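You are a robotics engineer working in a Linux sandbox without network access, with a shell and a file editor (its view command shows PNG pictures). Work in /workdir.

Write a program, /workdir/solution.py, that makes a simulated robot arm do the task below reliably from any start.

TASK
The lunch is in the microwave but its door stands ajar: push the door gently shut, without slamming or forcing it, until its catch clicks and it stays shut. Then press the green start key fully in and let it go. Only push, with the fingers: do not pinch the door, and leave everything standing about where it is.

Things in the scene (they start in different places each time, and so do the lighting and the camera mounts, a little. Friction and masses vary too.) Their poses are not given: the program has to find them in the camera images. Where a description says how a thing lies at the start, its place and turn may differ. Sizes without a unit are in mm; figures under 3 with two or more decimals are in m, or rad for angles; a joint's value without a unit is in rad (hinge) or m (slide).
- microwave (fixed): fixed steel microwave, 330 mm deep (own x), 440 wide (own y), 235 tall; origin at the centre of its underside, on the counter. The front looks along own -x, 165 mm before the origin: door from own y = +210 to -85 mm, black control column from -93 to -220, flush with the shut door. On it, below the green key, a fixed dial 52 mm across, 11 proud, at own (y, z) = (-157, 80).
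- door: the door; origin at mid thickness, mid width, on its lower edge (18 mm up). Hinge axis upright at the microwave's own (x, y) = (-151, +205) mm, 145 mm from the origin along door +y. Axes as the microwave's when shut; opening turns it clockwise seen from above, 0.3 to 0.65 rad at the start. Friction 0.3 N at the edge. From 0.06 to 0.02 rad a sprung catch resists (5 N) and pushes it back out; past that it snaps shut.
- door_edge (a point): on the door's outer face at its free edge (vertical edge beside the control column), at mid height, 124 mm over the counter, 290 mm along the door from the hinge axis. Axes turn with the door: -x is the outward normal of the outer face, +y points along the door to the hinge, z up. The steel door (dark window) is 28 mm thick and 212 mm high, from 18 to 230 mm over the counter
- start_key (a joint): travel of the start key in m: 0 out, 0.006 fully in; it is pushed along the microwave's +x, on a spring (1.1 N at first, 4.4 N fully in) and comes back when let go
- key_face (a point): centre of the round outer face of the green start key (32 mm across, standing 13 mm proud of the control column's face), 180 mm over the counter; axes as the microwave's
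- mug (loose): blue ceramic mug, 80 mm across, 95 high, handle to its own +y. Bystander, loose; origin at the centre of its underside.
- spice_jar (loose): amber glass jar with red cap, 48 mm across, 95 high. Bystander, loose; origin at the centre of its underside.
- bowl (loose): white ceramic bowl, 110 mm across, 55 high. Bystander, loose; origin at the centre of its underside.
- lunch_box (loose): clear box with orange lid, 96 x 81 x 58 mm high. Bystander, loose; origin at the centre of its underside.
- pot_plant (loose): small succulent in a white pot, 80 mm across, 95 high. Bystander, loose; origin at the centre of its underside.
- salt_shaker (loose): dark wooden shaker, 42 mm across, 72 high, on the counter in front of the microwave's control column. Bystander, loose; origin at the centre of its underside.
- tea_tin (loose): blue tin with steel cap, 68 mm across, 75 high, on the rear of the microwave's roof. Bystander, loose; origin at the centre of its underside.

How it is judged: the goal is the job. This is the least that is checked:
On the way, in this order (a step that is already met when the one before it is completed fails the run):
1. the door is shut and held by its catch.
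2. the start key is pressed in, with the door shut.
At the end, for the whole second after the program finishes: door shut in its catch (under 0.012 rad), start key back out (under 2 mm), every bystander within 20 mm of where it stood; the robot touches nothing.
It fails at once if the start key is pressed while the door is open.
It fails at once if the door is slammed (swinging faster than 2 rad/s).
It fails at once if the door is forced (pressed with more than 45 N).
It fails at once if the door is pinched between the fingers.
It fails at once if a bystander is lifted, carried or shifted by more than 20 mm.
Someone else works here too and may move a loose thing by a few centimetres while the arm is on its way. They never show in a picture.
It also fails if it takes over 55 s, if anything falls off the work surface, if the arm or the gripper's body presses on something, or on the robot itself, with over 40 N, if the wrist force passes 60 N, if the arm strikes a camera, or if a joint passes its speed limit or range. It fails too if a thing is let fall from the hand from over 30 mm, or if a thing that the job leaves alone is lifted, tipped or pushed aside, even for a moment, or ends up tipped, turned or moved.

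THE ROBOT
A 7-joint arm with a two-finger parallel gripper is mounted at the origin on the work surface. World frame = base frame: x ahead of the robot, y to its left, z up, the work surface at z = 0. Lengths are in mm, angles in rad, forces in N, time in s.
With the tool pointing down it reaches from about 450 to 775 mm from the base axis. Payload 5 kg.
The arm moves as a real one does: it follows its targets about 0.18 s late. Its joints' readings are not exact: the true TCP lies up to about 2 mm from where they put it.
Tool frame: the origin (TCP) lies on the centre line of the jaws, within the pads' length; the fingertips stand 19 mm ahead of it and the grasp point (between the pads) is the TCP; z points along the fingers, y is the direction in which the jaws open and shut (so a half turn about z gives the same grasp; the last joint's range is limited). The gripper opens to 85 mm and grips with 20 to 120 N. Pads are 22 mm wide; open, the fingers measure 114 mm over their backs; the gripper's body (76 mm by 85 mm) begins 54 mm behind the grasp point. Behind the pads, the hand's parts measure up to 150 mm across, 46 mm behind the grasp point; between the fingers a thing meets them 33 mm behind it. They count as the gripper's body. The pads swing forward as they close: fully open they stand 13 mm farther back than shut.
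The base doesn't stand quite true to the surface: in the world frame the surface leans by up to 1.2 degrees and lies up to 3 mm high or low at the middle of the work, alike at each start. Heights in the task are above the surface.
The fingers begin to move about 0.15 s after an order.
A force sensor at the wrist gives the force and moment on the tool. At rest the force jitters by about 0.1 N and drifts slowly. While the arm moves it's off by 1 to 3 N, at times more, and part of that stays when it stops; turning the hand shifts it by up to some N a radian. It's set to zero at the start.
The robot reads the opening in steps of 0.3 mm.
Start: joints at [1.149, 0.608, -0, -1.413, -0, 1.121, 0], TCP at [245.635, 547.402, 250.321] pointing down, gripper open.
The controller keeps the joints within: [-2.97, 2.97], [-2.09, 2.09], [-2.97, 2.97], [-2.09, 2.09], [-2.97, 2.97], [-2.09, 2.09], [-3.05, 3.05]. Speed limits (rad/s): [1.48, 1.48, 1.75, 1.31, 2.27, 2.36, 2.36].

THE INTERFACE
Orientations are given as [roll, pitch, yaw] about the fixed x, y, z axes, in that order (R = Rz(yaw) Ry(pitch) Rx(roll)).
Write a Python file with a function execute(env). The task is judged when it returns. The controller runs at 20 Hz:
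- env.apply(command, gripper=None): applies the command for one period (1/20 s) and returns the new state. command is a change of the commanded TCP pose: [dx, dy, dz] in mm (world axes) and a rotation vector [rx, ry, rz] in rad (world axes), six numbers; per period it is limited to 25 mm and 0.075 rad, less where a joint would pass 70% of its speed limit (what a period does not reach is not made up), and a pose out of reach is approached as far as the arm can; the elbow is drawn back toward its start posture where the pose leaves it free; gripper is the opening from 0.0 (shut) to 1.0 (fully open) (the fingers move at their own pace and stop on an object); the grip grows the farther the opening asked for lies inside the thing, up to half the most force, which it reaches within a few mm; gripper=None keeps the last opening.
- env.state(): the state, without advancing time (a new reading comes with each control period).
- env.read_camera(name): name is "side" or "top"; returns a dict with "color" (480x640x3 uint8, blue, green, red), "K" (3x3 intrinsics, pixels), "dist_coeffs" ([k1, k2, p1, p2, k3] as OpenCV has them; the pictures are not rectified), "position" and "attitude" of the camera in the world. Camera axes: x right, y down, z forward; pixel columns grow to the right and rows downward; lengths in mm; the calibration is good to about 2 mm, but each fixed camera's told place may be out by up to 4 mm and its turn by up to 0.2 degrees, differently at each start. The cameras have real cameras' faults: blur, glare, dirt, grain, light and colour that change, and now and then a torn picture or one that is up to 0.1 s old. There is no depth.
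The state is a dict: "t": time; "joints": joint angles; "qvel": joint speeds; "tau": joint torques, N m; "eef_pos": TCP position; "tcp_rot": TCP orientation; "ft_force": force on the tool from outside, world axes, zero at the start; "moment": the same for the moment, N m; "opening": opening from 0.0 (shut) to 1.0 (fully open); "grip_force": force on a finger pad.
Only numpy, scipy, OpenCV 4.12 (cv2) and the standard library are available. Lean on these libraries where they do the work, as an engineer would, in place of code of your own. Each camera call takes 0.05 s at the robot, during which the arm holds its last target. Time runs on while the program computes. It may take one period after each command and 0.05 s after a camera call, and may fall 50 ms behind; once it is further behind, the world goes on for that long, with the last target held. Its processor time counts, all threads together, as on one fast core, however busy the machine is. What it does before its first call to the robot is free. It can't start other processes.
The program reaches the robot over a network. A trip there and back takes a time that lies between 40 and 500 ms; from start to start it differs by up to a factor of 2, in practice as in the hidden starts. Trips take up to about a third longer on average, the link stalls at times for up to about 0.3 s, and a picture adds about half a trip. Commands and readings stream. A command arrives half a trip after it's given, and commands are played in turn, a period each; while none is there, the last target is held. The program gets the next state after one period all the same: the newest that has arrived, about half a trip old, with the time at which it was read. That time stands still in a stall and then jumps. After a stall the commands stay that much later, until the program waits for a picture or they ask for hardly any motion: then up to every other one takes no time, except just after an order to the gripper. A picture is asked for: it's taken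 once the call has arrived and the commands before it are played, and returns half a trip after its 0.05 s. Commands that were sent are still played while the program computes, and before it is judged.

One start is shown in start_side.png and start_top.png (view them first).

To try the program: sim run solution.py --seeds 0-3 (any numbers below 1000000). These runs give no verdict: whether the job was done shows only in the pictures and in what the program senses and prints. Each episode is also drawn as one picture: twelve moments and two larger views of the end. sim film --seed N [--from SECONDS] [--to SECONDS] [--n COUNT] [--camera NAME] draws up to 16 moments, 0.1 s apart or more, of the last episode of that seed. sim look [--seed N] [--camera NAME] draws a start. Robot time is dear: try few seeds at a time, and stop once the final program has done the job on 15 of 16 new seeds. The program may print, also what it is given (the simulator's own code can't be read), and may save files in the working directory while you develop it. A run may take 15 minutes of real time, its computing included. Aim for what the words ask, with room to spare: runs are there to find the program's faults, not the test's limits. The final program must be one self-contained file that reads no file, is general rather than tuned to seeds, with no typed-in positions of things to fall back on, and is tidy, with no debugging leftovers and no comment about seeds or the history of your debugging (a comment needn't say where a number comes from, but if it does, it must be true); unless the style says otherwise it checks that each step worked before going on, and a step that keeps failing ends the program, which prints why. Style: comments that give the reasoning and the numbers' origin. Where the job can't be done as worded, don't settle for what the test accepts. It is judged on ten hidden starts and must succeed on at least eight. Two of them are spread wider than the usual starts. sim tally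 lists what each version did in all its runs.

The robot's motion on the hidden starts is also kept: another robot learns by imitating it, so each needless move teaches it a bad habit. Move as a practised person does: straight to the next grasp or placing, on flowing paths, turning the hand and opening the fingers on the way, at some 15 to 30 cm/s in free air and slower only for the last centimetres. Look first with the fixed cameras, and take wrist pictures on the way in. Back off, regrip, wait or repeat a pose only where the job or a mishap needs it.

View /workdir/start_side.png

View /workdir/start_top.png

```bash
cd /workdir; ls -la; sim --help; sim run --help; sim look --help; nproc; python3 -c "import cv2,scipy;print(cv2.__version__,scipy.__version__)"
```

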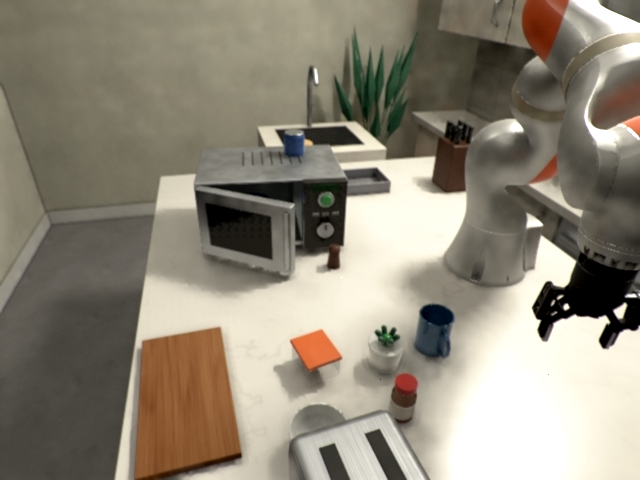

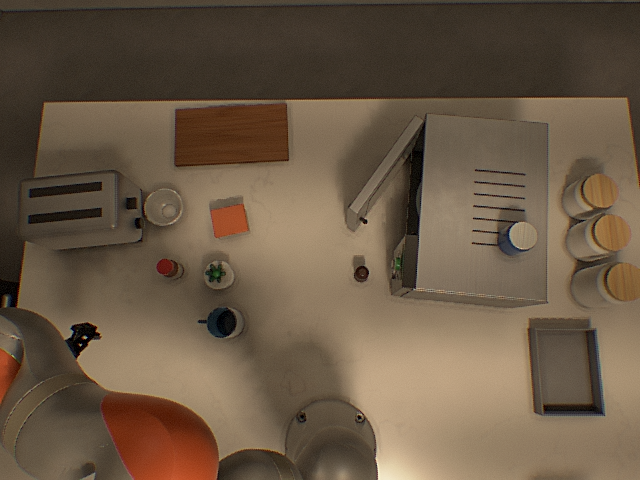

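```text
total 788
drwxr-xr-x  3 agent agent   4096 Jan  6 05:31 .
drwxr-xr-x 23 root  root    4096 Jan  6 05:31 ..
drwxr-xr-x  2 agent agent   4096 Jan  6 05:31 pics
-rw-r--r--  1 agent agent 359955 Jan  1  1970 start_side.png
-rw-r--r--  1 agent agent 434122 Jan  1  1970 start_top.png
usage: sim [-h] {run,look,film,tally} ...

positional arguments:
  {run,look,film,tally}

options:
  -h, --help            show this help message and exit
usage: sim run [-h] [--seeds SEEDS] [--film] program

positional arguments:
  program

options:
  -h, --help     show this help message and exit
  --seeds SEEDS
  --film
usage: sim look [-h] [--seed SEED] [--camera CAMERA]

options:
  -h, --help       show this help message and exit
  --seed SEED
  --camera CAMERA
4
4.12.0 1.16.1
```

```bash
cd /workdir; for s in 0 1 2; do sim look --seed $s; done; ls -la pics; sim tally; sim film --help
```

```text
picture: /workdir/pics/look_1.png
picture: /workdir/pics/look_2.png
picture: /workdir/pics/look_3.png
total 1020
drwxr-xr-x 2 agent agent   4096 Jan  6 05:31 .
drwxr-xr-x 3 agent agent   4096 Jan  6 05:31 ..
-rw-r--r-- 1 agent agent 358702 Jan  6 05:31 look_1.png
-rw-r--r-- 1 agent agent 313962 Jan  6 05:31 look_2.png
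-rw-r--r-- 1 agent agent 358279 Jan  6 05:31 look_3.png
no runs yet
usage: sim film [-h] [--seed SEED] [--from START] [--to STOP] [--n N]
                [--camera CAMERA]

options:
  -h, --help       show this help message and exit
  --seed SEED
  --from START
  --to STOP
  --n N
  --camera CAMERA
```

```bash
cd /workdir; mkdir -p data; cat > grab.py <<'E'
import numpy as np, pickle, os, time
def execute(env):
    n=len(os.listdir('/workdir/data'))
    out={'state':env.state(),'cams':[]}
    for c in ('side','top','side','top'):
        d=env.read_camera(c); d['name']=c; out['cams'].append(d); print(c,env.state()['t'],d['position'],d['attitude'])
    print(out['state'],d['K'],d['dist_coeffs'],out['cams'][0]['K'],out['cams'][0]['dist_coeffs'])
    pickle.dump(out,open('/workdir/data/%d_%d.pkl'%(time.time()*1000,os.getpid()),'wb'))
E
sim run grab.py --seeds 0-1; ls data pics
```

```text
seed 0: ran (1.94 s)
  peaks (forces smoothed over 0.04 s; joint_speed as a share of its limit): {'wrist_N': 0.03, 'joint_speed': 0.0}
  printed:
    side 0.125 [776.24201402 938.57499772 744.21156231] [-2.11517503 -0.0131288   2.89181908]
    top 0.2667 [ 301.77587485  -18.99243019 1271.73496865] [-2.9460839   0.01048647 -1.57663853]
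    side 0.4583 [776.24201402 938.57499772 744.21156231] [-2.11517503 -0.0131288   2.89181908]
    top 0.6083 [ 301.77587485  -18.99243019 1271.73496865] [-2.9460839   0.01048647 -1.57663853]
    {'t': 0.0, 'joints': array([ 1.14899635e+00,  6.07798049e-01,  7.07759472e-06, -1.41319825e+00,
           -7.57471911e-08,  1.12058979e+00,  6.92763589e-06]), 'qvel': array([-2.96778877e-03, -1.28921473e-03, -2.26978849e-03,  7.64988321e-05,
            1.43375467e-03,  4.28425454e-03,  4.12185627e-04]), 'tau': array([ 5.08340006e-02, -5.86453782e+01, -4.75143084e-01,  2.37348139e+01,
           -6.41540396e-01,  3.54257193e-02,  1.57414240e-02]), 'eef_pos': array([245.63499511, 547.40604239, 250.3228946 ]), 'tcp_rot': array([-3.14158868e+00, -6.56156645e-06,  1.14899526e+00]), 'ft_force': array([0., 0., 0.]), 'moment': array([-0.00141999, -0.0009185 , -0.0021359 ]), 'grip_force': 0.0, 'opening': 0.9985128805620607} [[461.06         0.         322.1       ]
     [  0.         460.91333333 239.18666667]
     [  0.           0.           1.        ]] [ 7.630e-03 -4.988e-02 -9.000e-05 -4.700e-04  3.309e-02] [[432.33   0.   318.2 ]
     [  0.   431.8  241.64]
     [  0.     0.     1.  ]] [-5.351e-02  6.217e-02  3.000e-05  8.800e-04 -2.040e-02]
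seed 1: ran (1.95 s)
  peaks (forces smoothed over 0.04 s; joint_speed as a share of its limit): {'wrist_N': 0.03, 'joint_speed': 0.0}
  printed:
    side 0.125 [775.65669414 952.93614383 758.56386026] [-2.12481323  0.0232195   2.86595648]
    top 0.3 [ 286.59058774   -9.45383768 1294.39962144] [-2.93820157  0.0158299  -1.59060902]
    side 0.45 [775.65669414 952.93614383 758.56386026] [-2.12481323  0.0232195   2.86595648]
    top 0.6167 [ 286.59058774   -9.45383768 1294.39962144] [-2.93820157  0.0158299  -1.59060902]
    {'t': 0.0, 'joints': array([ 1.14900082e+00,  6.07802150e-01,  8.36718978e-07, -1.41320271e+00,
            1.18840367e-06,  1.12060163e+00, -1.91765685e-06]), 'qvel': array([-0.00254716, -0.00022097,  0.00321813,  0.00256492,  0.00179483,
            0.00210086,  0.00123627]), 'tau': array([ 5.31204163e-02, -5.86283651e+01, -4.66964265e-01,  2.37550661e+01,
           -6.26385339e-01,  4.19599432e-02,  1.54750445e-02]), 'eef_pos': array([245.6330436 , 547.40056835, 250.31882971]), 'tcp_rot': array([-3.14159111e+00,  1.38308307e-05,  1.14900291e+00]), 'ft_force': array([0., 0., 0.]), 'moment': array([ 0.00210772, -0.00482237,  0.00142675]), 'grip_force': 0.0, 'opening': 0.9985128805620607} [[461.06         0.         322.1       ]
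     [  0.         460.91333333 239.18666667]
     [  0.           0.           1.        ]] [ 7.630e-03 -4.988e-02 -9.000e-05 -4.700e-04  3.309e-02] [[432.33   0.   318.2 ]
     [  0.   431.8  241.64]
     [  0.     0.     1.  ]] [-5.351e-02  6.217e-02  3.000e-05  8.800e-04 -2.040e-02]
2 run
data:
1799213514266_1053.pkl
1799213514588_1052.pkl

pics:
look_1.png
look_2.png
look_3.png
```

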